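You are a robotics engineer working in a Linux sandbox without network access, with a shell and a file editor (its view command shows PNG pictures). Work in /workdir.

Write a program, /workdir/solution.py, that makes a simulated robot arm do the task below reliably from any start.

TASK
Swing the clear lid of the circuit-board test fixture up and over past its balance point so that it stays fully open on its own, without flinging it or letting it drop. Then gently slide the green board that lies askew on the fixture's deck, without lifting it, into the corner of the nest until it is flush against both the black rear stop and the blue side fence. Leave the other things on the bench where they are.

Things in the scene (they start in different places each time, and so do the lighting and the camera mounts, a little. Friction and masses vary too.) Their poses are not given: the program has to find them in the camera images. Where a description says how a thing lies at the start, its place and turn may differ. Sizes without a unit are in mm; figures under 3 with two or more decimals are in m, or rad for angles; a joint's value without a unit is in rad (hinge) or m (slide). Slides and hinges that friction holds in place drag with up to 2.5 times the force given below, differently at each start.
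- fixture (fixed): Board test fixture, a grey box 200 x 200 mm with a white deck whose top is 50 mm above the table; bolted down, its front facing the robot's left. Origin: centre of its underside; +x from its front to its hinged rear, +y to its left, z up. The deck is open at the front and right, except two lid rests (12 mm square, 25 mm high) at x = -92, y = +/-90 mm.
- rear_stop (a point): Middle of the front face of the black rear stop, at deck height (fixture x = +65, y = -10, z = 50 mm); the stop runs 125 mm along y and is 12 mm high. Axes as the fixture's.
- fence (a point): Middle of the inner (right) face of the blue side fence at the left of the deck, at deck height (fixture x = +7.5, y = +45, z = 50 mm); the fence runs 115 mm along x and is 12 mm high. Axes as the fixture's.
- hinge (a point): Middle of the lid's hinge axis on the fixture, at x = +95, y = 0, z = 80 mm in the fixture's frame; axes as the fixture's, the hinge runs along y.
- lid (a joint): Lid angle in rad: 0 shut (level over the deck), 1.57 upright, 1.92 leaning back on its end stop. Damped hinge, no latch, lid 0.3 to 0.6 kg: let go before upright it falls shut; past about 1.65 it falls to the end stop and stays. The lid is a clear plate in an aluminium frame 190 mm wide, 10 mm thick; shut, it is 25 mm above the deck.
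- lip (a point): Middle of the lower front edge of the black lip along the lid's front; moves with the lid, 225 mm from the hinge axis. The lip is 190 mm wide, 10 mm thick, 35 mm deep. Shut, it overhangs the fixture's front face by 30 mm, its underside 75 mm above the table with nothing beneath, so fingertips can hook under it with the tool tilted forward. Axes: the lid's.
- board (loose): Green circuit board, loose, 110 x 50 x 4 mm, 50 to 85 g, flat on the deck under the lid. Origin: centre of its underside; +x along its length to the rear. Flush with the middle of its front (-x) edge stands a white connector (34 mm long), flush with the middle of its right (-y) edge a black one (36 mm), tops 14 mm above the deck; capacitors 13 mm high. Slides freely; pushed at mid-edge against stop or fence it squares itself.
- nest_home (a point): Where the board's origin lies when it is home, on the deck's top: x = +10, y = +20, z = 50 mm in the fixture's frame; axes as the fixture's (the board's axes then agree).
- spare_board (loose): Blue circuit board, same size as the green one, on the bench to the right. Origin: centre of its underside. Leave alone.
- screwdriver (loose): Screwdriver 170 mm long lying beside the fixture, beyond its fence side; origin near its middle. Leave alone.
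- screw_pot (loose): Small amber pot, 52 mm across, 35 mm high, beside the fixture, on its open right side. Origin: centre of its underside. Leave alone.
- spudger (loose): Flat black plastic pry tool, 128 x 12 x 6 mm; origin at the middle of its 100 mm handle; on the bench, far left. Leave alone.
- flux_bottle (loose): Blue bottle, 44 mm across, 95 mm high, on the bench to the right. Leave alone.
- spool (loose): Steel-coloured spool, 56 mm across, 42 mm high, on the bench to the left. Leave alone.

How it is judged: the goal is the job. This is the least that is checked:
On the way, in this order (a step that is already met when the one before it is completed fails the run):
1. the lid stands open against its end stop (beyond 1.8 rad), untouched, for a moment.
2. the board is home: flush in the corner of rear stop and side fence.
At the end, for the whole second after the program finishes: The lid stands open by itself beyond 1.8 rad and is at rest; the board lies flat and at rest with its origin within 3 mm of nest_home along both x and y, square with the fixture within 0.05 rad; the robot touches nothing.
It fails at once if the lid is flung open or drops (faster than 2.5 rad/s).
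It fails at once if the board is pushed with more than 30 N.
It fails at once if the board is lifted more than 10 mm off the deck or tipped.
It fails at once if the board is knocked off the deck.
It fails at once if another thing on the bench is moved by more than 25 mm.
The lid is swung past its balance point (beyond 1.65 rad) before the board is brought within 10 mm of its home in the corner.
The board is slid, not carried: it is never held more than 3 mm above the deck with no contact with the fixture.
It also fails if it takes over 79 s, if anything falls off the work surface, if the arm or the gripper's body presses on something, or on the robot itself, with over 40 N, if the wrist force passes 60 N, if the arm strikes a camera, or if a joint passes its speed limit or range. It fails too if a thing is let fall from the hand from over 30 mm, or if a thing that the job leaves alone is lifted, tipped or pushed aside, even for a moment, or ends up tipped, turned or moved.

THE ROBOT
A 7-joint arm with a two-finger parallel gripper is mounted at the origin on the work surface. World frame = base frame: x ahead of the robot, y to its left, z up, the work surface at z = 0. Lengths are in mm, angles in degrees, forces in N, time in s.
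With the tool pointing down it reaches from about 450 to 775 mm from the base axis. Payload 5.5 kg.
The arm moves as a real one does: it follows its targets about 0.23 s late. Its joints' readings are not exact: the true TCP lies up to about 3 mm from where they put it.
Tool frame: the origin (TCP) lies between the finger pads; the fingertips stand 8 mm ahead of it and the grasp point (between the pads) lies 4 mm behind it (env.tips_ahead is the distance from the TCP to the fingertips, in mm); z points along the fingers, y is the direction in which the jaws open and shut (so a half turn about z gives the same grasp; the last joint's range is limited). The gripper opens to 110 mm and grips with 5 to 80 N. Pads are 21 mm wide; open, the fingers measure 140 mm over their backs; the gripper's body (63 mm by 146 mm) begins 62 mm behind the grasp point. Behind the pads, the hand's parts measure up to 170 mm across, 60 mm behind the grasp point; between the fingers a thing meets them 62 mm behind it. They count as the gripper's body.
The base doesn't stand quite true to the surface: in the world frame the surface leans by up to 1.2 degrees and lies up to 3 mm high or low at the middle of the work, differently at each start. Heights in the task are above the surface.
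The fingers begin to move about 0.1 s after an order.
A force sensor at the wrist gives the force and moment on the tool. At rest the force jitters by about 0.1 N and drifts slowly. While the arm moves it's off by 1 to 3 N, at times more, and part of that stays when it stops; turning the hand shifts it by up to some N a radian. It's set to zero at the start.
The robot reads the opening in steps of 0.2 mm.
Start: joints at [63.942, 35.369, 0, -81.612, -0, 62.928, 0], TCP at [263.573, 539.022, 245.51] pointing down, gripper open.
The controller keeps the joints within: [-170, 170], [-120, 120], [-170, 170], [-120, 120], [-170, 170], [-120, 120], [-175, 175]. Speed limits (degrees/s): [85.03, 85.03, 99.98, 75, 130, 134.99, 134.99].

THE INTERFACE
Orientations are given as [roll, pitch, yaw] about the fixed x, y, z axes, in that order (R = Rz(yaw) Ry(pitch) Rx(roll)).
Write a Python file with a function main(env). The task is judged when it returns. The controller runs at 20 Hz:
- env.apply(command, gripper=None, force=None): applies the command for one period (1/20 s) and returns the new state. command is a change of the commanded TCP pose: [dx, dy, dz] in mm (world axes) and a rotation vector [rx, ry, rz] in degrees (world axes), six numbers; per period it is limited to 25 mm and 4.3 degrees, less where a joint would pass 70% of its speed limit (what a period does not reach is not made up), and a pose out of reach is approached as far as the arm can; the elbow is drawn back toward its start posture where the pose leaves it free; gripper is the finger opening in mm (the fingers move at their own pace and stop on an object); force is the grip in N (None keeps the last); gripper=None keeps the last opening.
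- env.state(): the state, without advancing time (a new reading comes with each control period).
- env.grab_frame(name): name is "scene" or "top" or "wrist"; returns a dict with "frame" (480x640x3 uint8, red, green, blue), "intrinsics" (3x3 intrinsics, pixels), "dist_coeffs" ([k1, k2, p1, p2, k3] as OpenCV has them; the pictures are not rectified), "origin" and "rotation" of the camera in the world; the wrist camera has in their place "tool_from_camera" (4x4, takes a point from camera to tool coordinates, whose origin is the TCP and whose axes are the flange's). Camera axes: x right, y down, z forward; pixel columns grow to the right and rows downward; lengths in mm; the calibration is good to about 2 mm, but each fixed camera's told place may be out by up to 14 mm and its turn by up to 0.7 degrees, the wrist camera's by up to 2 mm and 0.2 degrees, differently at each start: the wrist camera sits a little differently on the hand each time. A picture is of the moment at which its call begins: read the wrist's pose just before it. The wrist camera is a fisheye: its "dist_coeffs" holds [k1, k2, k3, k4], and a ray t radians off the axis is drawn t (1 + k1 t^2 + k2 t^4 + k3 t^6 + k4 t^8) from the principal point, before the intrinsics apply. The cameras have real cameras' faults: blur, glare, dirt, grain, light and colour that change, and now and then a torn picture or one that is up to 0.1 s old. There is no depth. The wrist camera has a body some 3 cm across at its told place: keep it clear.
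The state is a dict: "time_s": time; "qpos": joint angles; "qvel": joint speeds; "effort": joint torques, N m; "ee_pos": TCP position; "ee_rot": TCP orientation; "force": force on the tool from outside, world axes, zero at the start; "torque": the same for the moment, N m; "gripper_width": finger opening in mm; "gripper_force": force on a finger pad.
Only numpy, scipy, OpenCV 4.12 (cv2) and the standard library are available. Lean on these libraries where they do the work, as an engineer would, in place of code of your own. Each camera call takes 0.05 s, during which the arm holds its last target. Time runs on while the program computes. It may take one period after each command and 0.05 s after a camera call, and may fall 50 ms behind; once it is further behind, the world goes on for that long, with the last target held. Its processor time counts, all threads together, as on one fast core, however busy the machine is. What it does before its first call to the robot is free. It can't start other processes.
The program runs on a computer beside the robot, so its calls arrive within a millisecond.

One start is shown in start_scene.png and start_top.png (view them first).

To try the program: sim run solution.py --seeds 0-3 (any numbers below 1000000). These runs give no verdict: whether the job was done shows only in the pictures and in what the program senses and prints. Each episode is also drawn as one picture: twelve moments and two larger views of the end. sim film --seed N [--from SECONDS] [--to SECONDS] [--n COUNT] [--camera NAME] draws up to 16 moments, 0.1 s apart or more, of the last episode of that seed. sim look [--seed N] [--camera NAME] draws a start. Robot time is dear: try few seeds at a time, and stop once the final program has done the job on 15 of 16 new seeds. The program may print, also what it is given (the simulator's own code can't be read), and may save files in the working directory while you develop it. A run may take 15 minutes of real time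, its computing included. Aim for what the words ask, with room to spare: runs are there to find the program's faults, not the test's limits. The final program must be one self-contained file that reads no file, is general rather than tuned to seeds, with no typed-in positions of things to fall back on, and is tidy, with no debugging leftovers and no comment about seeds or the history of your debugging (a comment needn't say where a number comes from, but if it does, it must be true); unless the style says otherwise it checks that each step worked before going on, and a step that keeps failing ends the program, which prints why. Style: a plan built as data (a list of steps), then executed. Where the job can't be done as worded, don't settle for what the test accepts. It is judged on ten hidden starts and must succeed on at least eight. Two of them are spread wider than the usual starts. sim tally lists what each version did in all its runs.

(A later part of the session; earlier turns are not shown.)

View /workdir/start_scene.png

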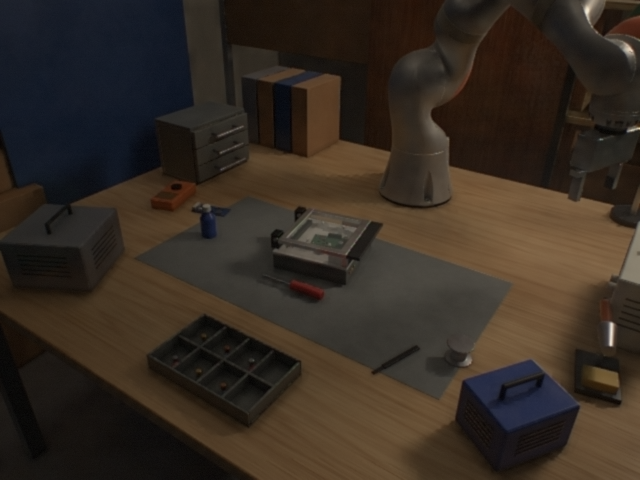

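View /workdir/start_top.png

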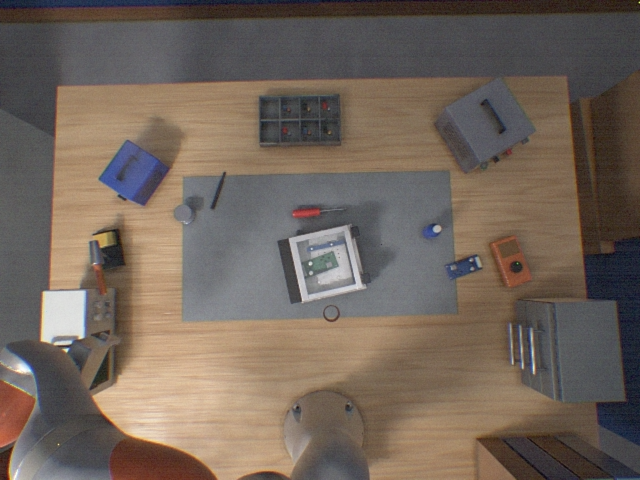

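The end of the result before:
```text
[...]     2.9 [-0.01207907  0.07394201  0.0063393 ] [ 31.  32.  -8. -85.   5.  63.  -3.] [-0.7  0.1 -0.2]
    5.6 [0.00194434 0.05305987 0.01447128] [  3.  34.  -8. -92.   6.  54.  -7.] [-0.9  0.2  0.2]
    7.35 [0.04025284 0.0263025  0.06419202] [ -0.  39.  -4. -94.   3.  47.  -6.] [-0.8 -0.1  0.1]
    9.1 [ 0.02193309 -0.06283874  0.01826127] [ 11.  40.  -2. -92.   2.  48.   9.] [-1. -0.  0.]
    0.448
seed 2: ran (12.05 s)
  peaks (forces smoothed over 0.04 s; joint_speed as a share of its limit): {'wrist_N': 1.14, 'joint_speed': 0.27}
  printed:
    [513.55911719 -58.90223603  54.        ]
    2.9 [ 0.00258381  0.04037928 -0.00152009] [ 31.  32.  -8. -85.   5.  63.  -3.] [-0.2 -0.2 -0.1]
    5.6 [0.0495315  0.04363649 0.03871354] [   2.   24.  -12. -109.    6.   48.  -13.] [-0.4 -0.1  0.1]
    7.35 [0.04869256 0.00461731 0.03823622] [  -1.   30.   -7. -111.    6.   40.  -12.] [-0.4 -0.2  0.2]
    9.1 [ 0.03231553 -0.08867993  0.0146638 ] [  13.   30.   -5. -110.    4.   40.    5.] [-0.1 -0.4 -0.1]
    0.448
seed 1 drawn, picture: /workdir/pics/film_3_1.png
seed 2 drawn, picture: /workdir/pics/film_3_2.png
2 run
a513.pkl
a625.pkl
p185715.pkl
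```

```bash
cd /workdir; python3 -c "
import cv2,numpy as np,pickle
rows=[]
for n in ['625','513']:
  o=pickle.load(open(f'd/a{n}.pkl','rb')); rows.append(np.hstack([v[1]['frame'][...,::-1] for v in o['views'][1:]]))
cv2.imwrite('pics/m.png',np.vstack(rows))
"
```

View /workdir/pics/m.png

View /workdir/pics/film_3_1.png

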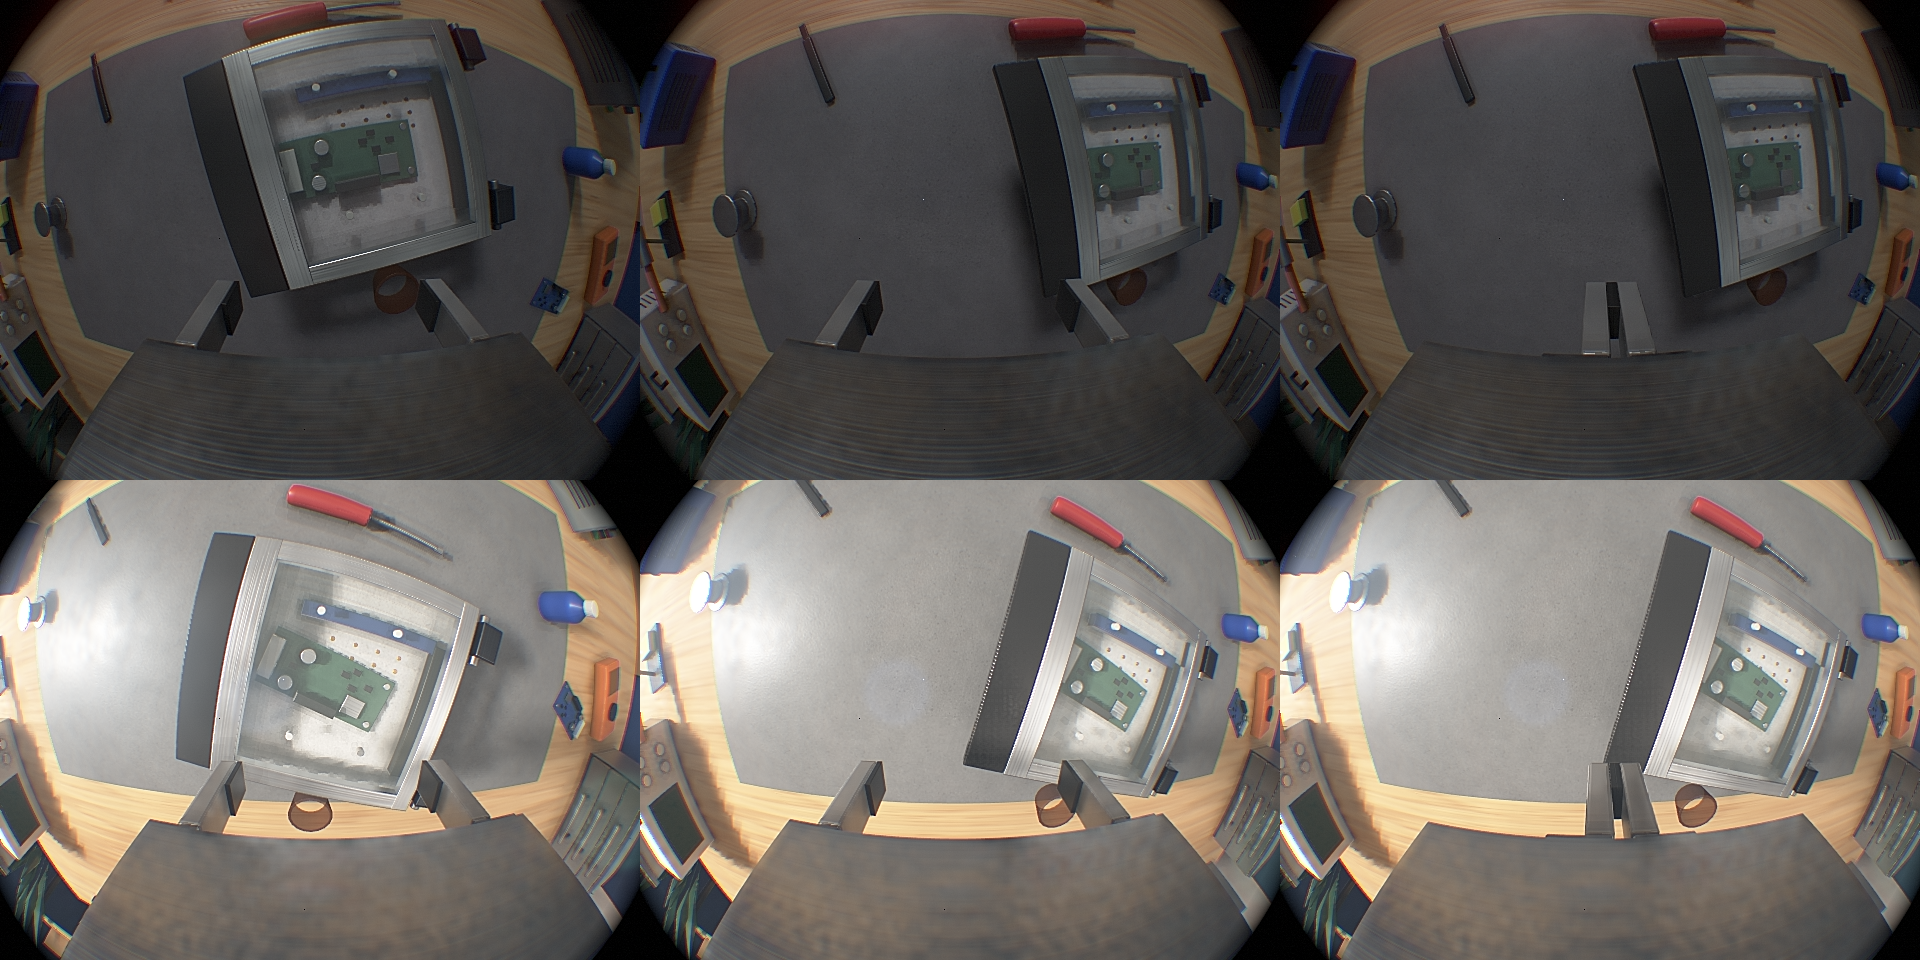

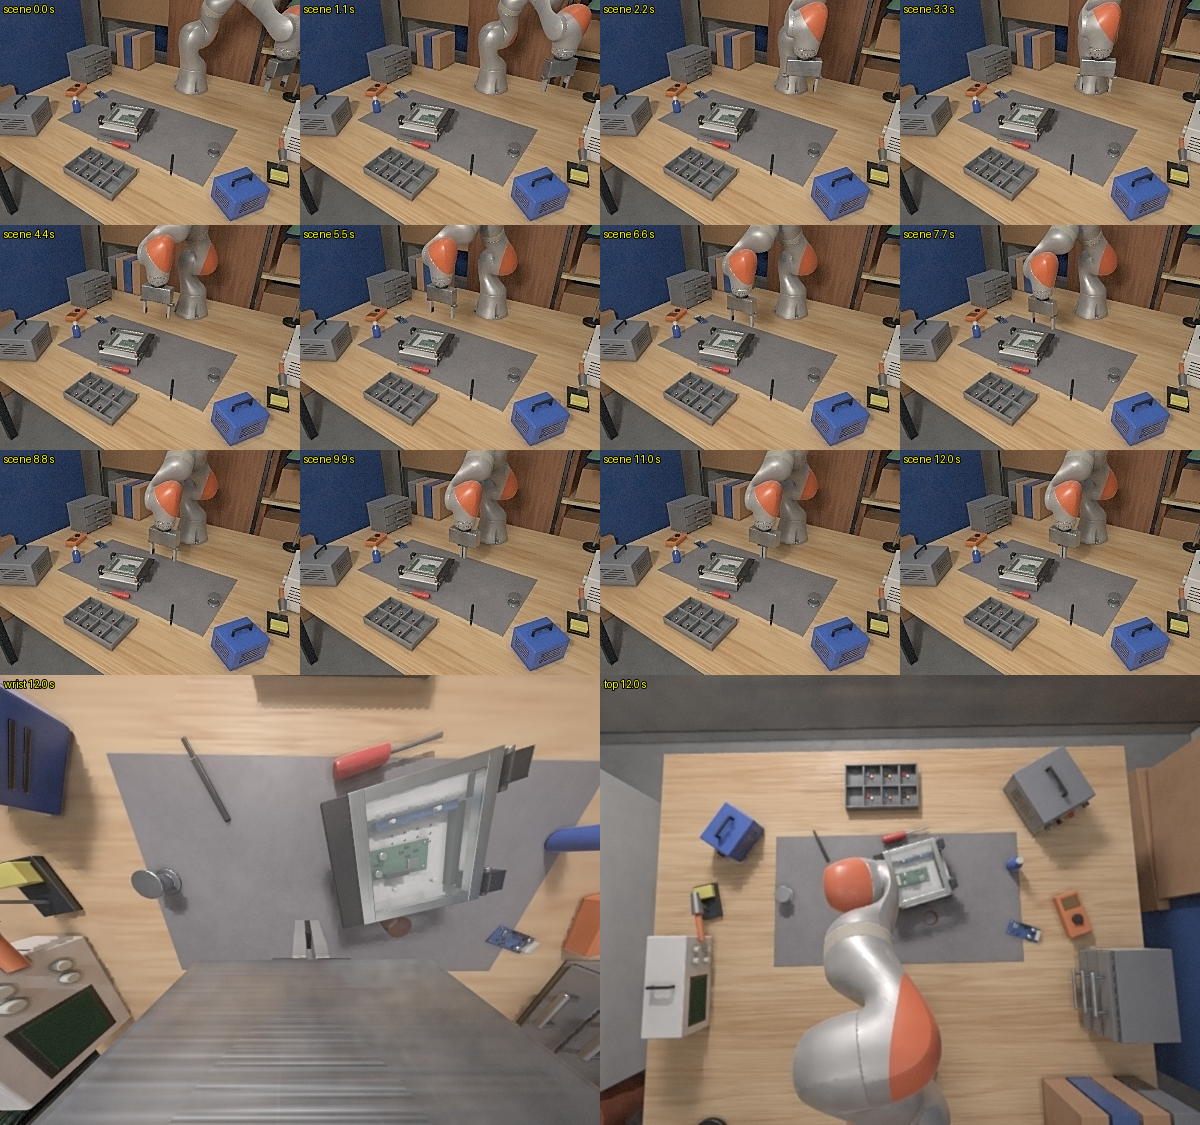

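```bash
cd /workdir; cat > vis0.py <<'E'
import numpy as np, cv2, pickle
from scipy.spatial.transform import Rotation as Rot
from scipy.ndimage import map_coordinates
from scipy.optimize import least_squares
def R(e): return Rot.from_euler('xyz',e,degrees=True)
class View:
    def __init__(s,f,st=None):
        s.K=f['intrinsics'];s.D=np.array(f['dist_coeffs']);s.im=f['frame'];s.fish=st is not None
        if s.fish:
            T=f['tool_from_camera'];r=R(st['ee_rot']);s.o=st['ee_pos']+r.apply(T[:3,3]);s.R=r.as_matrix()@T[:3,:3]
        else: s.o=f['origin'];s.R=R(f['rotation']).as_matrix()
    def px(s,P):
        c=((P.reshape(-1,3)-s.o)@s.R).reshape(-1,1,3)
        if s.fish: u=cv2.fisheye.distortPoints(c[...,:2]/c[...,2:],s.K,s.D)
        else: u=cv2.projectPoints(c,np.zeros(3),np.zeros(3),s.K,s.D)[0]
        return u.reshape(*P.shape[:-1],2)
def rect(v,pose,z,res=.33,h=150):
    g=np.arange(-h,h,res);X,Y=np.meshgrid(g,-g)
    P=R([0,0,pose[2]]).apply(np.c_[X.ravel(),Y.ravel(),np.full(X.size,z)])+[pose[0],pose[1],0]
    u=v.px(P).reshape(*X.shape,2).astype(np.float32)
    return cv2.remap(v.im,u,None,cv2.INTER_CUBIC)
if __name__=='__main__':
  ims=[]
  for n,pose in [('625',(637,-52,-76)),('513',(520,-70,-105))]:
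    o=pickle.load(open(f'd/a{n}.pkl','rb'))
    v=View(o['views'][1][1],o['views'][1][0]); im=rect(v,pose,85,1/3)[...,::-1].copy()
    im=cv2.normalize(im,None,0,255,cv2.NORM_MINMAX)
    for k in range(-150,150,10):
        p=(k+150)*3; L=14 if k%50==0 else 5
        cv2.line(im,(p,450-L),(p,450+L),(0,0,255));cv2.line(im,(450-L,p),(450+L,p),(0,0,255))
    ims.append(im)
  cv2.imwrite('pics/m.png',np.hstack(ims))
E
python3 vis0.py
```

View /workdir/pics/m.png

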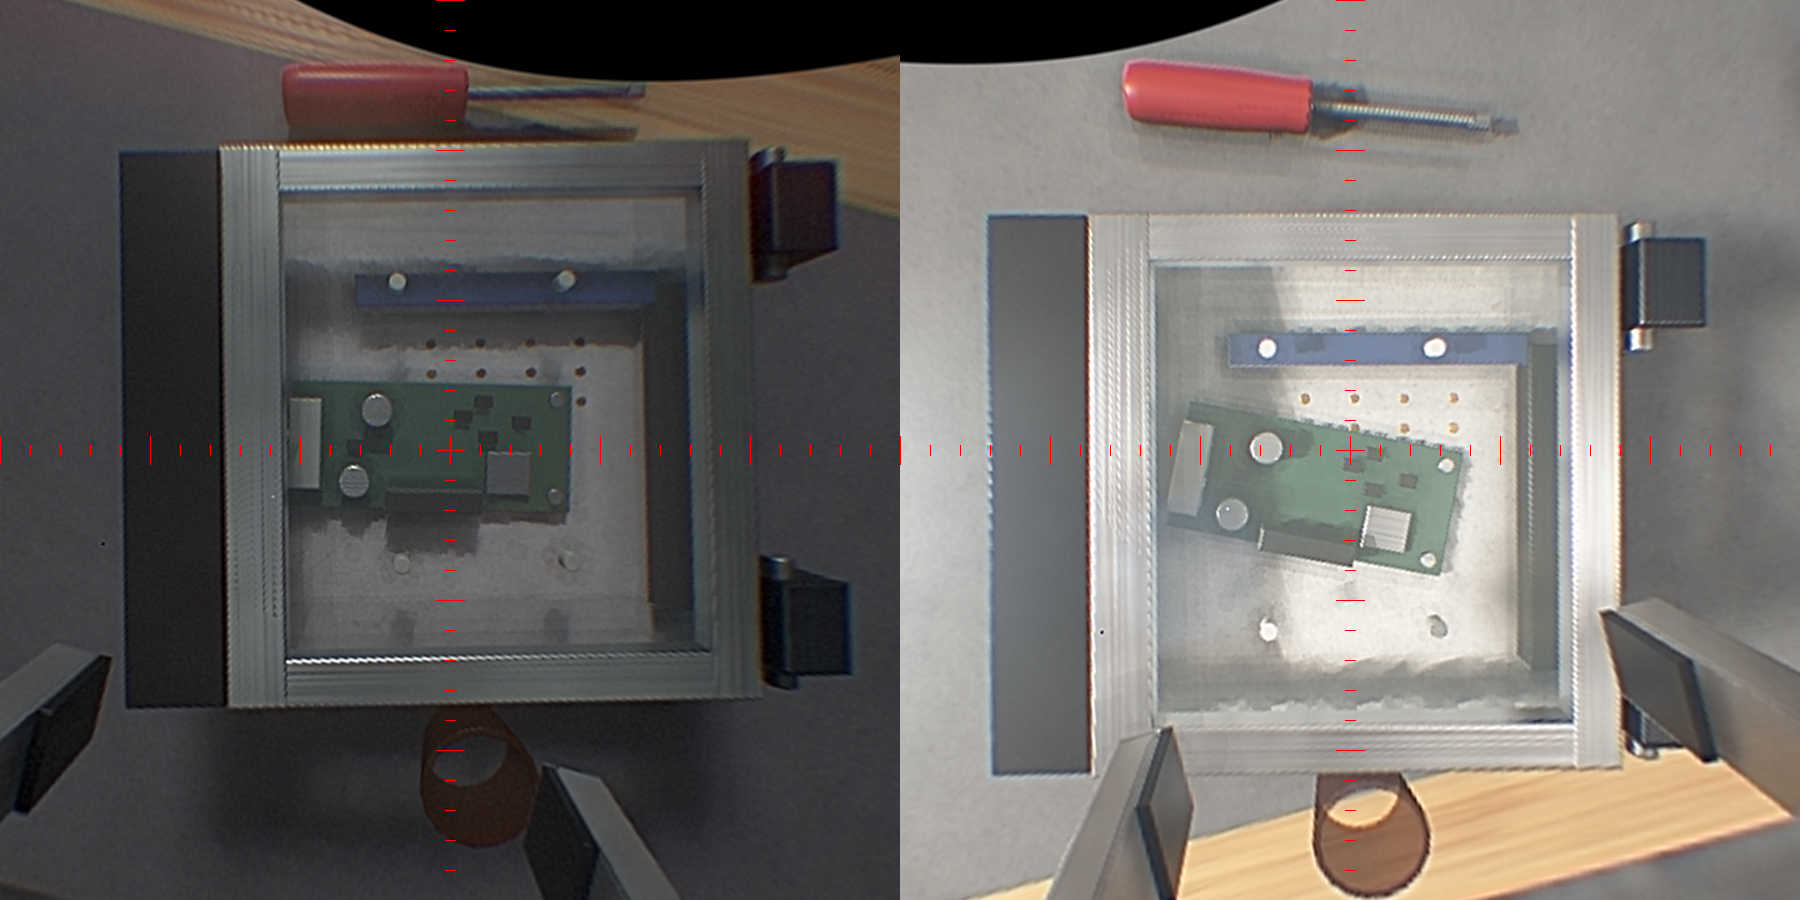

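```bash
cd /workdir; cat > per.py <<'E'
from dataclasses import dataclass

import cv2
import numpy as np
from scipy.ndimage import gaussian_filter1d, map_coordinates
from scipy.optimize import least_squares
from scipy.spatial.transform import Rotation, Slerp

cv2.setNumThreads(1)

DECK_Z = 50.0
LID_TOP_Z = 85.0
BOARD_HALF = np.array([55.0, 25.0])
BOARD_THICKNESS = 4.0
X, Y, Z = np.eye(3)


def turn(axis, degrees):
    return Rotation.from_rotvec(np.asarray(axis) * degrees, degrees=True)


@dataclass
class Pose:
    """A rigid transform; `a @ b` composes, `a(points)` maps points."""
    pos: np.ndarray
    rot: Rotation = Rotation.identity()

    def __post_init__(self):
        self.pos = np.array(self.pos, float)

    def __call__(self, points):
        return np.asarray(points) @ self.rot.as_matrix().T + self.pos

    def __matmul__(self, other):
        return Pose(self(other.pos), self.rot * other.rot)

    def inv(self):
        return Pose(-self.rot.inv().apply(self.pos), self.rot.inv())

    @property
    def yaw(self):
        ahead = self.rot.apply(X)
        return np.degrees(np.arctan2(ahead[1], ahead[0]))


def pose_from_rpy(pos, rpy):
    return Pose(pos, Rotation.from_euler("xyz", rpy, degrees=True))


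class View:
    """A picture with its camera model, split into channels that do not depend on exposure."""

    def __init__(self, shot, tool=None):
        self.fisheye = tool is not None
        self.matrix = np.array(shot["intrinsics"], float)
        self.distortion = np.array(shot["dist_coeffs"], float)
        if self.fisheye:
            mount = np.array(shot["tool_from_camera"])
            self.camera = tool @ Pose(mount[:3, 3], Rotation.from_matrix(mount[:3, :3]))
        else:
            self.camera = pose_from_rpy(shot["origin"], shot["rotation"])
        self.im = shot["frame"]
        red, green, blue = cv2.split(cv2.GaussianBlur(shot["frame"].astype(np.float32), (0, 0), 0.8))
        grey = (red + green + blue) / 3 + 15
        self.channels = {"light": np.log(grey),
                         "green": 3 * (green - np.maximum(red, blue)) / grey,
                         "blue": 2 * (blue - (red + green) / 2) / grey}

    def project(self, points):
        local = self.camera.inv()(points.reshape(-1, 3))[:, None]
        if self.fisheye:
            rays = local[..., :2] / np.maximum(local[..., 2:], 1e-3)
            pixels = cv2.fisheye.distortPoints(rays, self.matrix, self.distortion)
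        else:
            pixels, _ = cv2.projectPoints(local, np.zeros(3), np.zeros(3), self.matrix, self.distortion)
        return pixels.reshape(*points.shape[:-1], 2)

    def sample(self, channel, pixels):
        return map_coordinates(self.channels[channel], [pixels[..., 1], pixels[..., 0]], order=1, mode="nearest")


@dataclass
class Edge:
    """A straight edge in a thing's frame. `channel` rises on crossing it along `rise`.

    With `wall`, the edge tops a wall of that height and the same colour, on its falling side
    if positive, else on its rising side: from there the outline is the foot of the wall.
    """
    start: tuple
    end: tuple
    rise: np.ndarray
    channel: str = "light"
    wall: float = 0.0

    def points(self, eye, spacing):
        start, end = np.array(self.start, float), np.array(self.end, float)
        points = np.linspace(start, end, max(2, int(np.linalg.norm(end - start) / spacing)))
        if self.wall * ((eye - start) @ self.rise) < 0:
            points[:, 2] -= abs(self.wall)
        return points


def along_x(x0, x1, y, z, *rest):
    return Edge((x0, y, z), (x1, y, z), *rest)


def along_y(y0, y1, x, z, *rest):
    return Edge((x, y0, z), (x, y1, z), *rest)


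LIP = [along_y(-92, 92, -130, LID_TOP_Z, -X, "light", -10),
       along_y(-92, 92, -95, LID_TOP_Z, X),
       along_x(-128, -97, 95, LID_TOP_Z, Y, "light", -10),
       along_x(-128, -97, -95, LID_TOP_Z, -Y, "light", -10)]
FENCE = [along_x(-48, 60, 45, 62, Y, "blue", 12),
         along_x(-48, 60, 57, 62, -Y, "blue", 12),
         along_y(47, 55, -50, 62, X, "blue", 12)]


def search(view, edges, frame, span, yaws, step):
    """Try every shift within `span` of `frame` and every turn in `yaws`; return the best pose and its score."""
    eye = frame.inv()(view.camera.pos)
    height = edges[0].start[2]
    radius = int(max(np.hypot(*p[:2]) for e in edges for p in (e.start, e.end)) / step) + 8
    cells = int(span / step) + radius
    axis = np.arange(-cells, cells + 1) * step
    grid = np.dstack([*np.meshgrid(axis, axis), np.full((axis.size, axis.size), height)])
    pixels = view.project(frame(grid))
    channels = sorted({edge.channel for edge in edges})
    slopes = []
    for channel in channels:
        plan = cv2.GaussianBlur(view.sample(channel, pixels), (0, 0), 1.0)
        slope = np.dstack(np.gradient(plan)[::-1])
        slopes.append(slope / (np.linalg.norm(slope, axis=2, keepdims=True) + 0.04))
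    slopes = np.dstack(slopes).astype(np.float32)
    best_score, best = -np.inf, None
    for yaw in yaws:
        spin = turn(Z, yaw)
        template = np.zeros((2 * radius + 1, 2 * radius + 1, len(channels), 2), np.float32)
        count = 0
        for edge in edges:
            points = spin.apply(edge.points(spin.inv().apply(eye), step))
            seen = eye + (points - eye) * (height - eye[2]) / (points[:, 2:] - eye[2])
            col, row = np.clip(np.rint(seen[:, :2] / step).astype(int) + radius, 0, 2 * radius).T
            np.add.at(template, (row, col, channels.index(edge.channel)), spin.apply(edge.rise)[:2])
            count += len(points)
        scores = cv2.matchTemplate(slopes, template.reshape(*template.shape[:2], -1), cv2.TM_CCORR) / count
        _, score, _, cell = cv2.minMaxLoc(scores)
        if score > best_score:
            shift = (np.array(cell) - (cells - radius)) * step
            best_score, best = score, frame @ Pose([*shift, 0], spin)
    return best, best_score


def find_edges(view, edges, pose, reach):
    """Look within `reach` pixels across each edge. Return model points, their pixels, the normals and the number tried."""
    eye = pose.inv()(view.camera.pos)
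    offsets = np.arange(-reach - 1, reach + 1.01, 0.5)
    found, tried = [], 0
    for edge in edges:
        points = edge.points(eye, 3.0)
        tried += len(points)
        run = (points[-1] - points[0]) / np.linalg.norm(points[-1] - points[0])
        pixels, ahead, beside = view.project(pose(np.array([points, points + run, points + edge.rise])))
        normals = (ahead - pixels)[:, ::-1] * [1, -1]
        normals *= np.sign(np.sum(normals * (beside - pixels), axis=1, keepdims=True))
        normals /= np.linalg.norm(normals, axis=1, keepdims=True) + 1e-9
        profiles = view.sample(edge.channel, pixels[:, None] + offsets[:, None] * normals[:, None])
        slopes = 2 * gaussian_filter1d(gaussian_filter1d(profiles, 1.0, axis=1, order=1), 0.7, axis=0)
        peak = slopes[:, 1:-1].argmax(axis=1) + 1
        before, top, after = (slopes[np.arange(len(peak)), peak + k] for k in (-1, 0, 1))
        good = (top > 0.025) & (top >= before) & (top >= after)
        shift = offsets[peak] + 0.25 * (after - before) / np.maximum(2 * top - before - after, 1e-6)
        found.append((points[good], (pixels + shift[:, None] * normals)[good], normals[good]))
    return (*map(np.concatenate, zip(*found)), tried)


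def fit(views, edges, guess, spread, reaches=(6, 3, 2)):
    """Refine a pose on the edges. `spread` is the guess's uncertainty: x, y, z in mm, then three turns in degrees.

    Returns the pose and the share of the edges that the pictures confirm.
    """
    def moved(q):
        return guess @ Pose(q[:3] * spread[:3], Rotation.from_rotvec(q[3:] * spread[3:], degrees=True))

    def misses(q):
        pose = moved(q)
        return np.concatenate([np.sum((view.project(pose(points)) - pixels) * normals, axis=1)
                               for view, (points, pixels, normals, _) in zip(views, matches) if len(points)] + [q])

    q = np.zeros(6)
    for reach in reaches:
        matches = [find_edges(view, edges, moved(q), reach) for view in views]
        q = least_squares(misses, q, loss="cauchy", f_scale=reach / 3, max_nfev=12).x
    return moved(q), np.sum(np.abs(misses(q)[:-6]) < 1.5) / sum(match[3] for match in matches)
E
cat > t1.py <<'E'
from per import *
import pickle,time,glob
def draw(v,edges,pose,S=2):
    im=cv2.resize(cv2.normalize(v.im[...,::-1].copy(),None,0,255,cv2.NORM_MINMAX),None,fx=S,fy=S,interpolation=cv2.INTER_CUBIC)
    for e in edges:
        for u in v.project(pose(e.points(pose.inv()(v.camera.pos),5))): cv2.circle(im,tuple(np.clip((u+.5)*S,-1e4,1e4).astype(int).tolist()),1,(0,0,255),-1)
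    return im
def show(p): return np.r_[p.pos,p.rot.as_euler('xyz',degrees=True)].round(2)
np.set_printoptions(suppress=True,linewidth=150)
if __name__=='__main__':
  ims=[]
  for n in ['625','513']:
    o=pickle.load(open(f'd/a{n}.pkl','rb')); t=time.process_time()
    v=View(o['top'][0]); p,s=search(v,LIP+FENCE,Pose([600,0,0],turn(Z,-90)),230,np.arange(-45,46,3),3.); print(show(p),s,time.process_time()-t)
    vs=[View(f,pose_from_rpy(s['ee_pos'],s['ee_rot'])) for s,f in o['views']]
    p,s=search(vs[0],LIP+FENCE,p,40,np.arange(-6,6.1,1.5),2.); print(show(p),s,time.process_time()-t)
    for sub in ([0],[1],[2],[0,1,2]):
        q,s=fit([vs[i] for i in sub],LIP+FENCE,p,np.array([10,10,3,.7,.7,3])); print(sub,show(q),s,time.process_time()-t)
    ims.append(np.hstack([draw(vs[1],LIP+FENCE,q)[:700,300:1100],draw(vs[2],LIP+FENCE,q)[:700,500:]]))
  cv2.imwrite('pics/m.png',np.vstack(ims))
E
python3 t1.py
```

View /workdir/pics/m.png

```text
[636. -51.   0.   0.   0. -75.] 0.6828235387802124 0.39530431999999993
[651.35 -69.66   0.     0.     0.   -75.  ] 0.7100789546966553 0.4661169300000001
[0] [650.37 -70.49  -0.52  -2.23  -1.94 -74.51] 0.9212962962962963 0.48741641
[1] [650.62 -70.45  -0.7   -2.09  -1.79 -74.49] 0.8379629629629629 0.50892972
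[2] [650.19 -70.01  -9.68  -0.34   0.05 -74.78] 0.9351851851851852 0.52688596
[0, 1, 2] [650.16 -70.93  -0.15  -0.58  -2.1  -75.08] 0.8055555555555556 0.5689706800000001
[ 516.  -69.    0.    0.    0. -105.] 0.7101441621780396 0.37736406999999983
[ 504.27  -74.14    0.      0.      0.   -105.  ] 0.754844069480896 0.4429671799999999
[0] [ 502.46  -80.31    6.46    0.21   -5.58 -104.69] 0.9953703703703703 0.46021435
[1] [ 503.15  -77.26    1.63    0.12   -3.18 -104.67] 0.9907407407407407 0.4760169700000001
[2] [ 506.37  -74.57  -15.27    0.63    1.79 -104.54] 0.8518518518518519 0.49922613000000005
[0, 1, 2] [ 502.25  -78.87    4.76    0.17   -4.12 -104.69] 0.8765432098765432 0.5458993399999998
```

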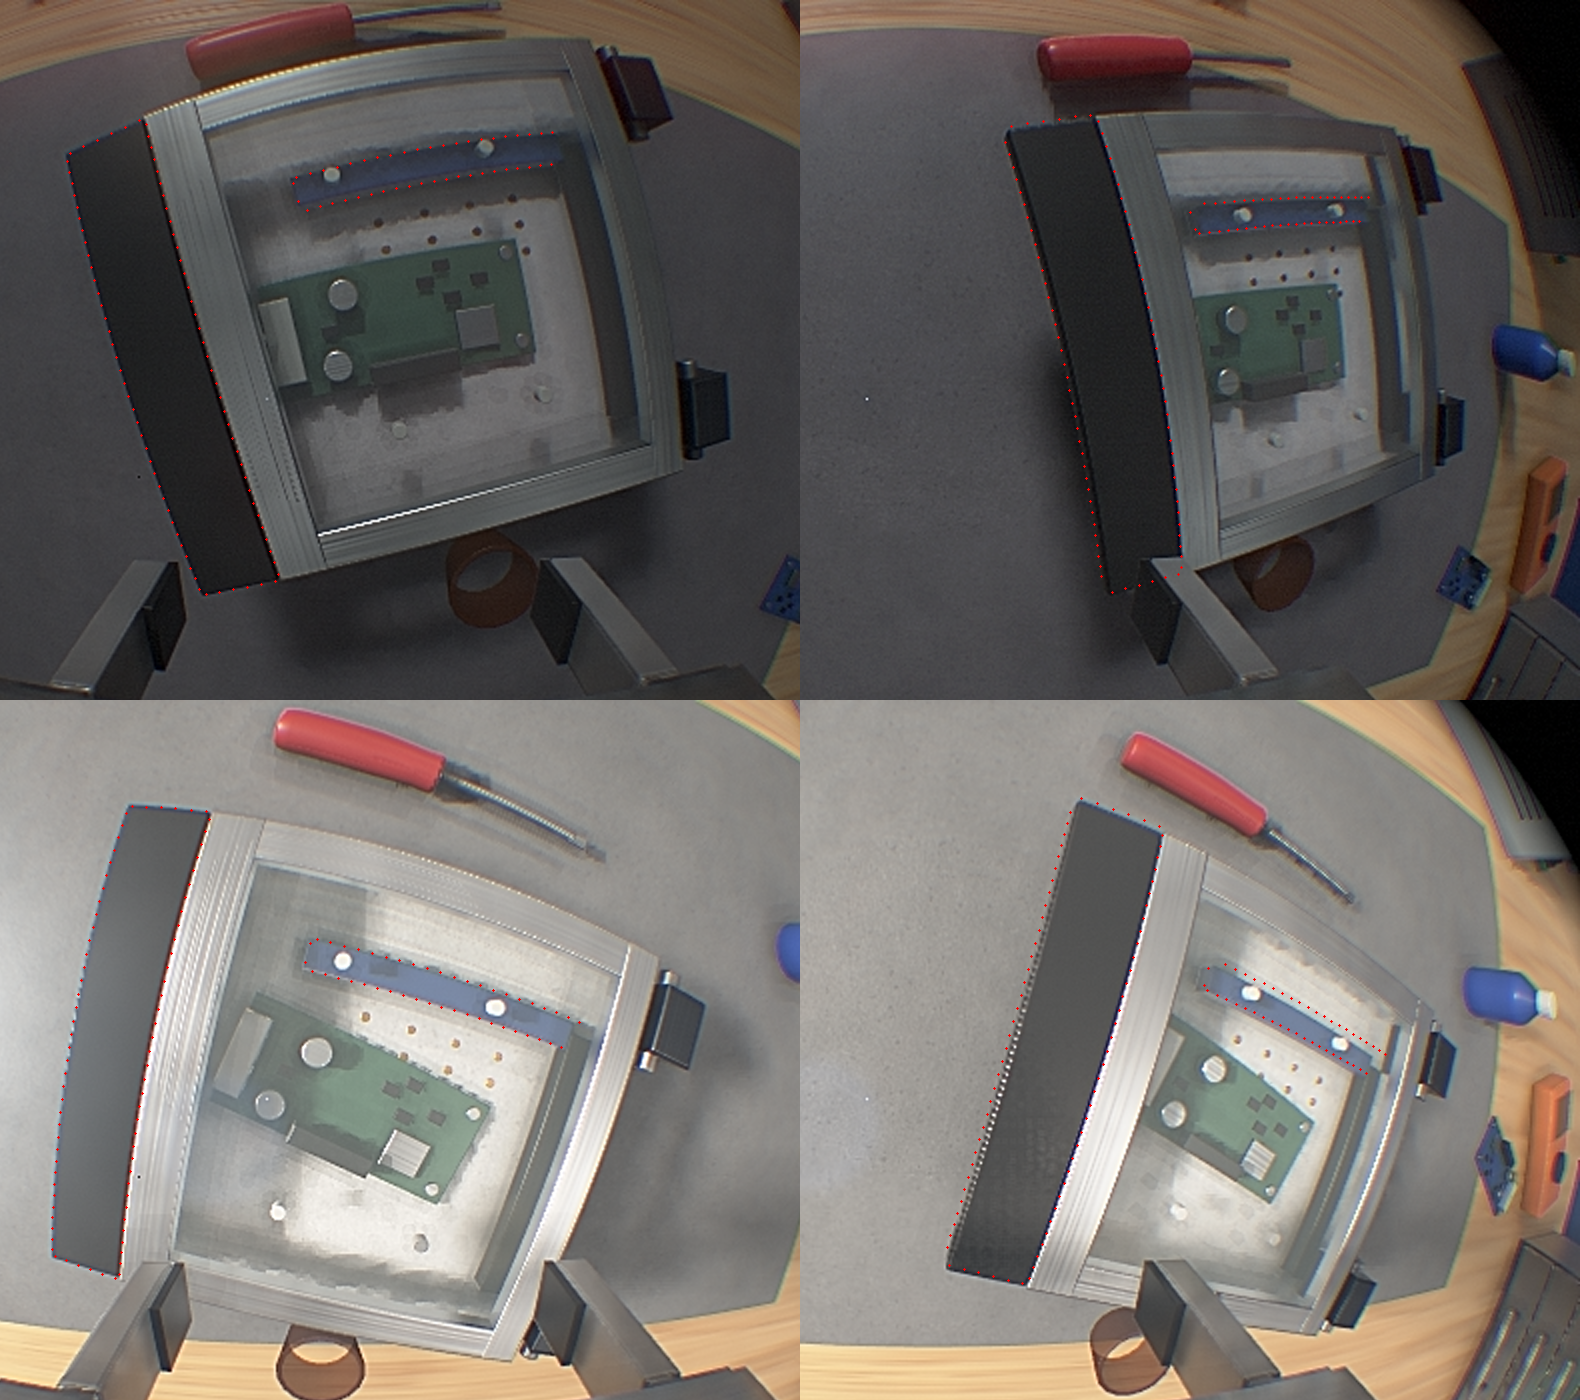

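```bash
cd /workdir; cat > t2.py <<'E'
from t1 import *
names='x0 x1 hw zt zb fw fx0 fz'.split()
d0=np.array([-130,-95,95,85,75,57,-50,62.])
def model(d):
    x0,x1,hw,zt,zb,fw,fx0,fz=d
    return [along_y(-91, 91, x0, zt, -X, "light", zb-zt), along_y(-91, 91, x1, zt, X),
       along_x(-127, -98, hw, zt, Y, "light", zb-zt), along_x(-127, -98, -hw, zt, -Y, "light", zb-zt),
       along_x(-48, 60, 45, fz, Y, "blue", fz-50), along_x(-48, 60, fw, fz, -Y, "blue", fz-50), along_y(47, 54, fx0, fz, X, "blue", fz-50)]
ims=[]
for n,p0 in [('625',(651,-70,-75)),('513',(504,-74,-104.7))]:
    o=pickle.load(open(f'd/a{n}.pkl','rb'))
    vs=[View(f,pose_from_rpy(s['ee_pos'],s['ee_rot'])) for s,f in o['views']]
    # triangulate each edge on its own: offset along rise and height
    p=Pose([*p0[:2],0],turn(Z,p0[2]))
    for e in model(d0):
        r=[]
        for v in vs[:3]:
            pts,px,nr,_=find_edges(v,[e],p,7)
            f=lambda q: np.sum((v.project(p(pts+q[0]*np.abs(e.rise)))-px)*nr,1)
            q=least_squares(f,[0.],loss='cauchy',f_scale=.5).x[0]
            k=np.abs(e.rise); eye=p.inv()(v.camera.pos)
            r.append('%.1f@z%.0f eye(%.0f,%.0f)'%(pts[0]@k+q,pts[0,2],eye@k,eye[2]))
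        print(e.start,r)
    ims.append(cv2.resize(cv2.normalize(vs[3].im[40:330,310:560,::-1].copy(),None,0,400,cv2.NORM_MINMAX),None,fx=3.6,fy=3.6,interpolation=cv2.INTER_CUBIC))
cv2.imwrite('pics/m.png',np.hstack(ims))
E
python3 t2.py
```

View /workdir/pics/m.png

```text
(np.float64(-130.0), -91, np.float64(85.0)) ['-130.8@z85 eye(-50,329)', '-130.1@z85 eye(-50,269)', '-132.1@z75 eye(-175,269)']
(np.float64(-95.0), -91, np.float64(85.0)) ['-96.8@z85 eye(-50,329)', '-96.3@z85 eye(-50,269)', '-99.2@z85 eye(-175,269)']
(-127, np.float64(95.0), np.float64(85.0)) ['93.1@z85 eye(1,329)', '92.4@z85 eye(1,269)', '91.1@z85 eye(35,269)']
(-127, np.float64(-95.0), np.float64(85.0)) ['-93.2@z85 eye(1,329)', '-93.0@z85 eye(1,269)', '-93.5@z85 eye(35,269)']
(-48, 45, np.float64(62.0)) ['46.6@z50 eye(1,329)', '46.7@z50 eye(1,269)', '44.1@z50 eye(35,269)']
(-48, np.float64(57.0), np.float64(62.0)) ['56.7@z62 eye(1,329)', '56.4@z62 eye(1,269)', '55.5@z62 eye(35,269)']
(np.float64(-50.0), 47, np.float64(62.0)) ['-52.6@z62 eye(-50,329)', '-52.2@z62 eye(-50,269)', '-49.3@z50 eye(-175,269)']
(np.float64(-130.0), -91, np.float64(85.0)) ['-128.4@z85 eye(-34,329)', '-128.1@z85 eye(-34,269)', '-129.5@z75 eye(-160,269)']
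(np.float64(-95.0), -91, np.float64(85.0)) ['-95.6@z85 eye(-34,329)', '-95.1@z85 eye(-34,269)', '-96.6@z85 eye(-160,269)']
(-127, np.float64(95.0), np.float64(85.0)) ['93.9@z85 eye(32,329)', '93.5@z85 eye(32,269)', '90.8@z85 eye(-1,269)']
(-127, np.float64(-95.0), np.float64(85.0)) ['-93.3@z85 eye(32,329)', '-92.9@z85 eye(32,269)', '-95.1@z85 eye(-1,269)']
(-48, 45, np.float64(62.0)) ['45.8@z50 eye(32,329)', '45.6@z50 eye(32,269)', '44.0@z50 eye(-1,269)']
(-48, np.float64(57.0), np.float64(62.0)) ['56.7@z62 eye(32,329)', '56.4@z62 eye(32,269)', '54.2@z62 eye(-1,269)']
(np.float64(-50.0), 47, np.float64(62.0)) ['-50.3@z62 eye(-34,329)', '-50.1@z62 eye(-34,269)', '-45.5@z50 eye(-160,269)']
```

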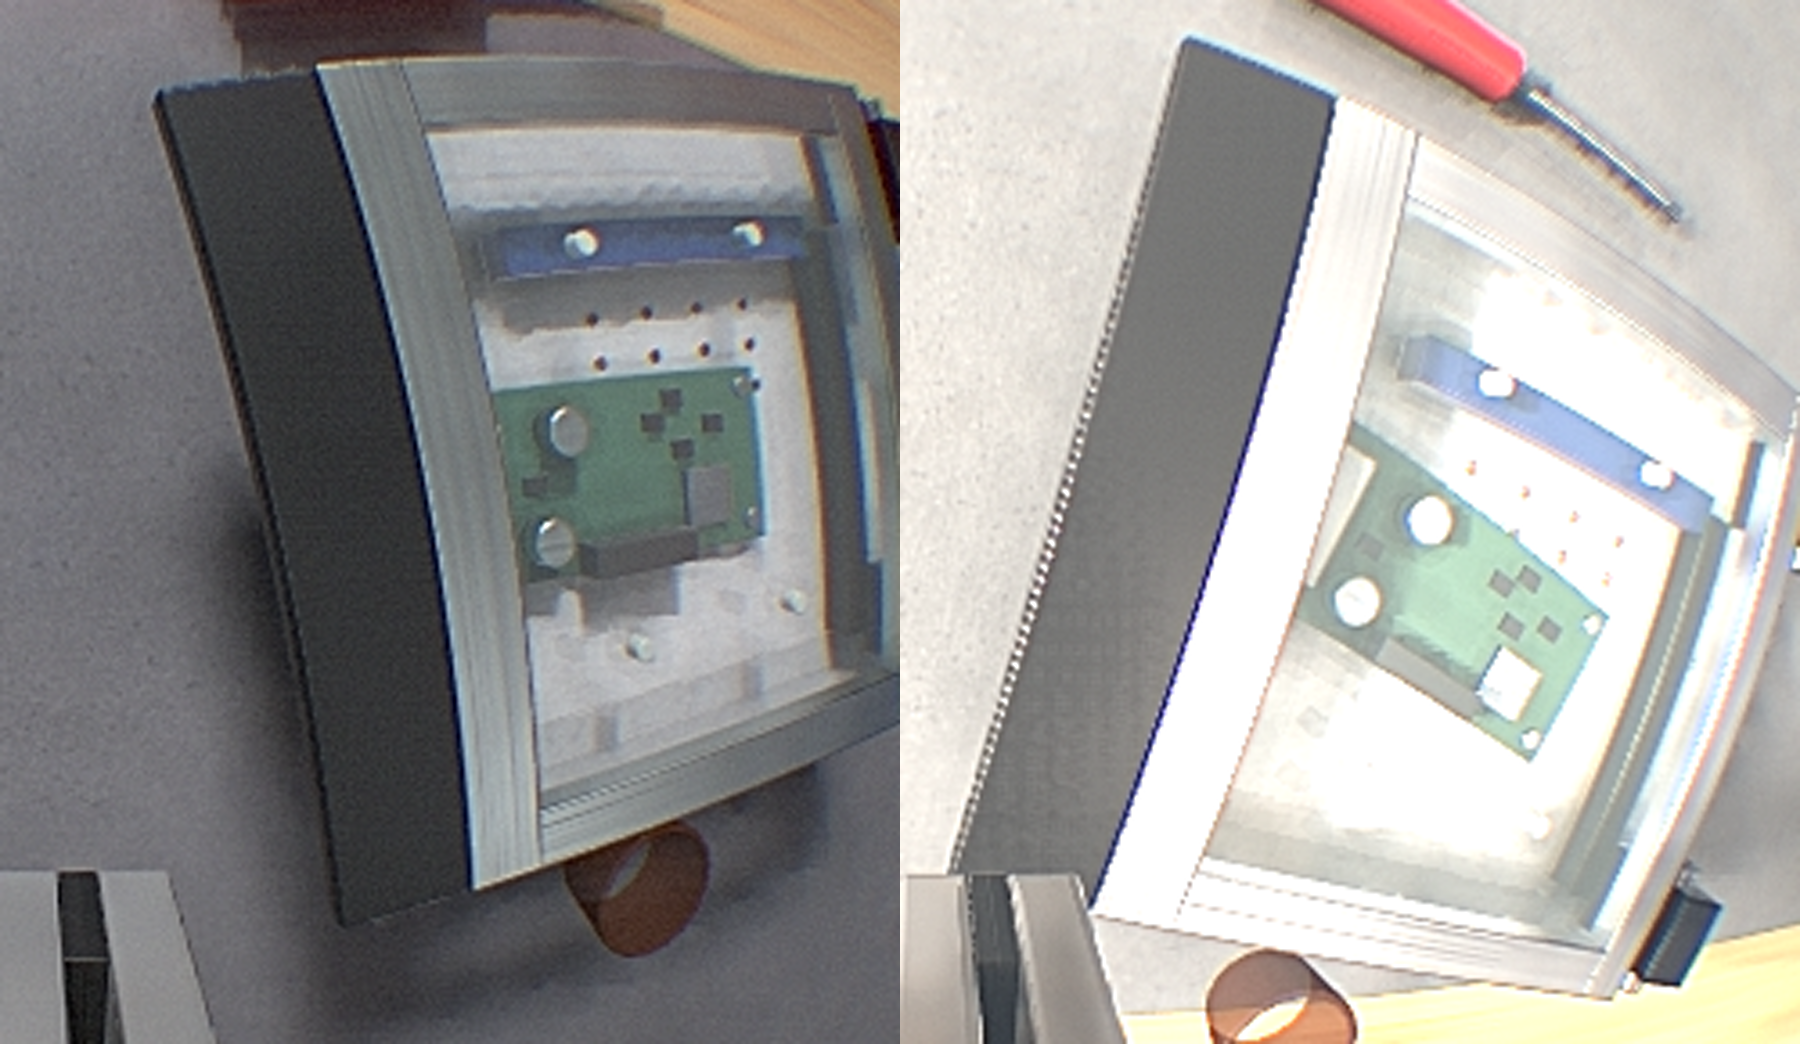

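```bash
cd /workdir; python3 - <<'E'
s=open('per.py').read()
s=s.replace('''        self.channels = {"light": np.log(grey),
                         "green": 3 * (green - np.maximum(red, blue)) / grey,
                         "blue": 2 * (blue - (red + green) / 2) / grey}''','''        self.channels = {"light": green + 15,
                         "green": 3 * (green - (red + blue) / 2),
                         "blue": 2 * (blue - (red + green) / 2)}''').replace("        grey = (red + green + blue) / 3 + 15\n","")
s=s.replace('''        slope = np.dstack(np.gradient(plan)[::-1])
''','''        slope = np.dstack(np.gradient(plan)[::-1]) / level[..., None]
''').replace('''    slopes = []
''','''    level = cv2.GaussianBlur(view.sample("light", pixels), (0, 0), 2.0)
    slopes = []
''')
s=s.replace('''        profiles = view.sample(edge.channel, pixels[:, None] + offsets[:, None] * normals[:, None])
''','''        across = pixels[:, None] + offsets[:, None] * normals[:, None]
        profiles = view.sample(edge.channel, across) / view.sample("light", across).mean(axis=1, keepdims=True)
''')
open('per.py','w').write(s)
E
python3 t2.py
cat > t3.py <<'E'
from t1 import *
# feature-based check of the hand-eye calibration
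for n in ['625','513']:
    o=pickle.load(open(f'd/a{n}.pkl','rb'))
    vs=[View(f,pose_from_rpy(s['ee_pos'],s['ee_rot'])) for s,f in o['views']]
    sift=cv2.SIFT_create(contrastThreshold=.015); m=np.zeros((480,640),np.uint8); m[:275]=255
    ks=[sift.detectAndCompute(cv2.equalizeHist(v.im[...,1].copy()),m) for v in vs]
    M=[]
    for i,j in [(0,1),(1,2),(0,2)]:
        mm=[a for a,b in cv2.BFMatcher().knnMatch(ks[i][1],ks[j][1],k=2) if a.distance<.7*b.distance]
        r=[]
        for k,idx in((i,[a.queryIdx for a in mm]),(j,[a.trainIdx for a in mm])):
            u=cv2.fisheye.undistortPoints(np.array([ks[k][0][a].pt for a in idx])[:,None],vs[k].matrix,vs[k].distortion)[:,0]
            d=np.c_[u,np.ones(len(u))]; r.append(vs[k].camera.rot.apply(d/np.linalg.norm(d,axis=1)[:,None]))
        M.append((i,j,*r)); print(len(mm))
    def f(q):
        r=Rotation.from_rotvec(q,degrees=True); out=[]
        for i,j,a,b in M:
            t=vs[j].camera.pos-vs[i].camera.pos; nn=np.cross(t,r.apply(a)); nn/=np.linalg.norm(nn,axis=1)[:,None]
            out.append(265*np.sum(nn*r.apply(b),1))
        return np.concatenate(out)
    r=least_squares(f,np.zeros(3),loss='cauchy',f_scale=.4); print(r.x,np.median(abs(f(np.zeros(3)))),np.median(abs(r.fun)))
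E
python3 t3.py
```

```text
(np.float64(-130.0), -91, np.float64(85.0)) ['-131.0@z85 eye(-50,329)', '-130.3@z85 eye(-50,269)', '-132.6@z75 eye(-175,269)']
(np.float64(-95.0), -91, np.float64(85.0)) ['-96.5@z85 eye(-50,329)', '-96.1@z85 eye(-50,269)', '-99.0@z85 eye(-175,269)']
(-127, np.float64(95.0), np.float64(85.0)) ['93.2@z85 eye(1,329)', '92.5@z85 eye(1,269)', '91.1@z85 eye(35,269)']
(-127, np.float64(-95.0), np.float64(85.0)) ['-93.3@z85 eye(1,329)', '-93.1@z85 eye(1,269)', '-93.5@z85 eye(35,269)']
(-48, 45, np.float64(62.0)) ['46.6@z50 eye(1,329)', '46.8@z50 eye(1,269)', '44.0@z50 eye(35,269)']
(-48, np.float64(57.0), np.float64(62.0)) ['57.2@z62 eye(1,329)', '56.9@z62 eye(1,269)', '55.6@z62 eye(35,269)']
(np.float64(-50.0), 47, np.float64(62.0)) ['-52.5@z62 eye(-50,329)', '-52.1@z62 eye(-50,269)', '-48.7@z50 eye(-175,269)']
(np.float64(-130.0), -91, np.float64(85.0)) ['-128.6@z85 eye(-34,329)', '-128.2@z85 eye(-34,269)', '-129.6@z75 eye(-160,269)']
(np.float64(-95.0), -91, np.float64(85.0)) ['-95.4@z85 eye(-34,329)', '-94.9@z85 eye(-34,269)', '-96.4@z85 eye(-160,269)']
(-127, np.float64(95.0), np.float64(85.0)) ['94.0@z85 eye(32,329)', '93.6@z85 eye(32,269)', '90.9@z85 eye(-1,269)']
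(-127, np.float64(-95.0), np.float64(85.0)) ['-93.4@z85 eye(32,329)', '-93.1@z85 eye(32,269)', '-95.3@z85 eye(-1,269)']
(-48, 45, np.float64(62.0)) ['45.6@z50 eye(32,329)', '45.4@z50 eye(32,269)', '43.7@z50 eye(-1,269)']
(-48, np.float64(57.0), np.float64(62.0)) ['56.6@z62 eye(32,329)', '56.5@z62 eye(32,269)', '54.8@z62 eye(-1,269)']
(np.float64(-50.0), 47, np.float64(62.0)) ['-50.4@z62 eye(-34,329)', '-50.2@z62 eye(-34,269)', '-45.7@z50 eye(-160,269)']
147
62
83
[-0.13780939  0.24103534  0.56610686] 0.8042556840155642 0.5977947446373326
156
47
57
[-0.20042418  0.3310852   0.75476704] 0.7130859497411179 0.48500901048906686
```

```bash
cd /workdir; cat > t3.py <<'E'
from t1 import *
import sys
for n in sys.argv[1:]:
    o=pickle.load(open(f'd/{n}.pkl','rb'))
    vs=[View(f,pose_from_rpy(s['ee_pos'],s['ee_rot'])) for s,f in o['views']]
    print(vs[0].matrix.ravel(),vs[0].distortion,o['views'][0][1]['tool_from_camera'][:3].ravel().round(3))
    sift=cv2.SIFT_create(contrastThreshold=.015); m=np.zeros((480,640),np.uint8); m[:275,40:600]=255
    ks=[sift.detectAndCompute(cv2.equalizeHist(v.im[...,1].copy()),m) for v in vs]
    M=[]
    for i in range(len(vs)):
      for j in range(i):
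        if np.linalg.norm(vs[i].camera.pos-vs[j].camera.pos)<30: continue
        mm=[a for a,b in cv2.BFMatcher().knnMatch(ks[i][1],ks[j][1],k=2) if a.distance<.65*b.distance]
        if len(mm)>20: M.append((i,j,np.array([ks[i][0][a.queryIdx].pt for a in mm])-.25,np.array([ks[j][0][a.trainIdx].pt for a in mm])-.25))
    def f(q):
        q=np.r_[q,np.zeros(8-len(q))]
        r=Rotation.from_rotvec(q[:3],degrees=True); out=[]
        K=vs[0].matrix.copy();K[0,0]+=q[3];K[1,1]+=q[3]+q[7];K[0,2]+=q[4];K[1,2]+=q[5];D=vs[0].distortion+[q[6]/100,0,0,0]
        def ray(k,u):
            d=np.c_[cv2.fisheye.undistortPoints(u[:,None],K,D)[:,0],np.ones(len(u))]; return (vs[k].camera.rot*r).apply(d/np.linalg.norm(d,axis=1)[:,None])
        for i,j,a,b in M:
            t=vs[j].camera.pos-vs[i].camera.pos; nn=np.cross(t,ray(i,a)); nn/=np.linalg.norm(nn,axis=1)[:,None]
            out.append(265*np.sum(nn*ray(j,b),1))
        return np.concatenate(out)
    for k in (3,4,6,8):
        r=least_squares(f,np.zeros(k),loss='cauchy',f_scale=.4); print(r.x.round(2),np.median(abs(f(np.zeros(3)))),np.median(abs(r.fun)),len(r.fun))
E
python3 t3.py a625 a513
```

```text
[265.145   0.    315.96    0.    265.475 238.75    0.      0.      1.   ] [-0.0184  -0.00122 -0.00133  0.00004] [  -0.       0.949    0.315  -83.38    -1.      -0.       0.001   10.08     0.001   -0.315    0.949 -128.902]
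[-0.3   0.35 -0.62] 0.902141784144074 0.5740244038896053 199
[-0.27  0.31 -0.65  0.48] 0.902141784144074 0.5645728430687342 199
[-0.08  1.7  -0.56  0.32  6.12 -0.86] 0.902141784144074 0.5600036631516423 199
[  15.12   72.5    11.29  274.76  647.29   46.09   -1.17 7981.15] 0.902141784144074 0.10371409045477076 199
[265.145   0.    315.96    0.    265.475 238.75    0.      0.      1.   ] [-0.0184  -0.00122 -0.00133  0.00004] [  -0.       0.949    0.315  -83.379   -1.      -0.       0.001   10.086    0.001   -0.315    0.949 -128.901]
[-0.39  0.46 -0.52] 0.5448537738695235 0.35654457183848093 158
[-0.4   0.49 -0.52 -0.41] 0.5448537738695235 0.3487704283882113 158
[-0.4  -1.47 -0.53 -0.34 -8.78  0.11] 0.5448537738695235 0.3344498848231928 158
[    18.38      0.91      0.13   -239.98     -0.44    -93.9    5073.58 233280.54] 0.5448537738695235 0.003611434042225435 158
```

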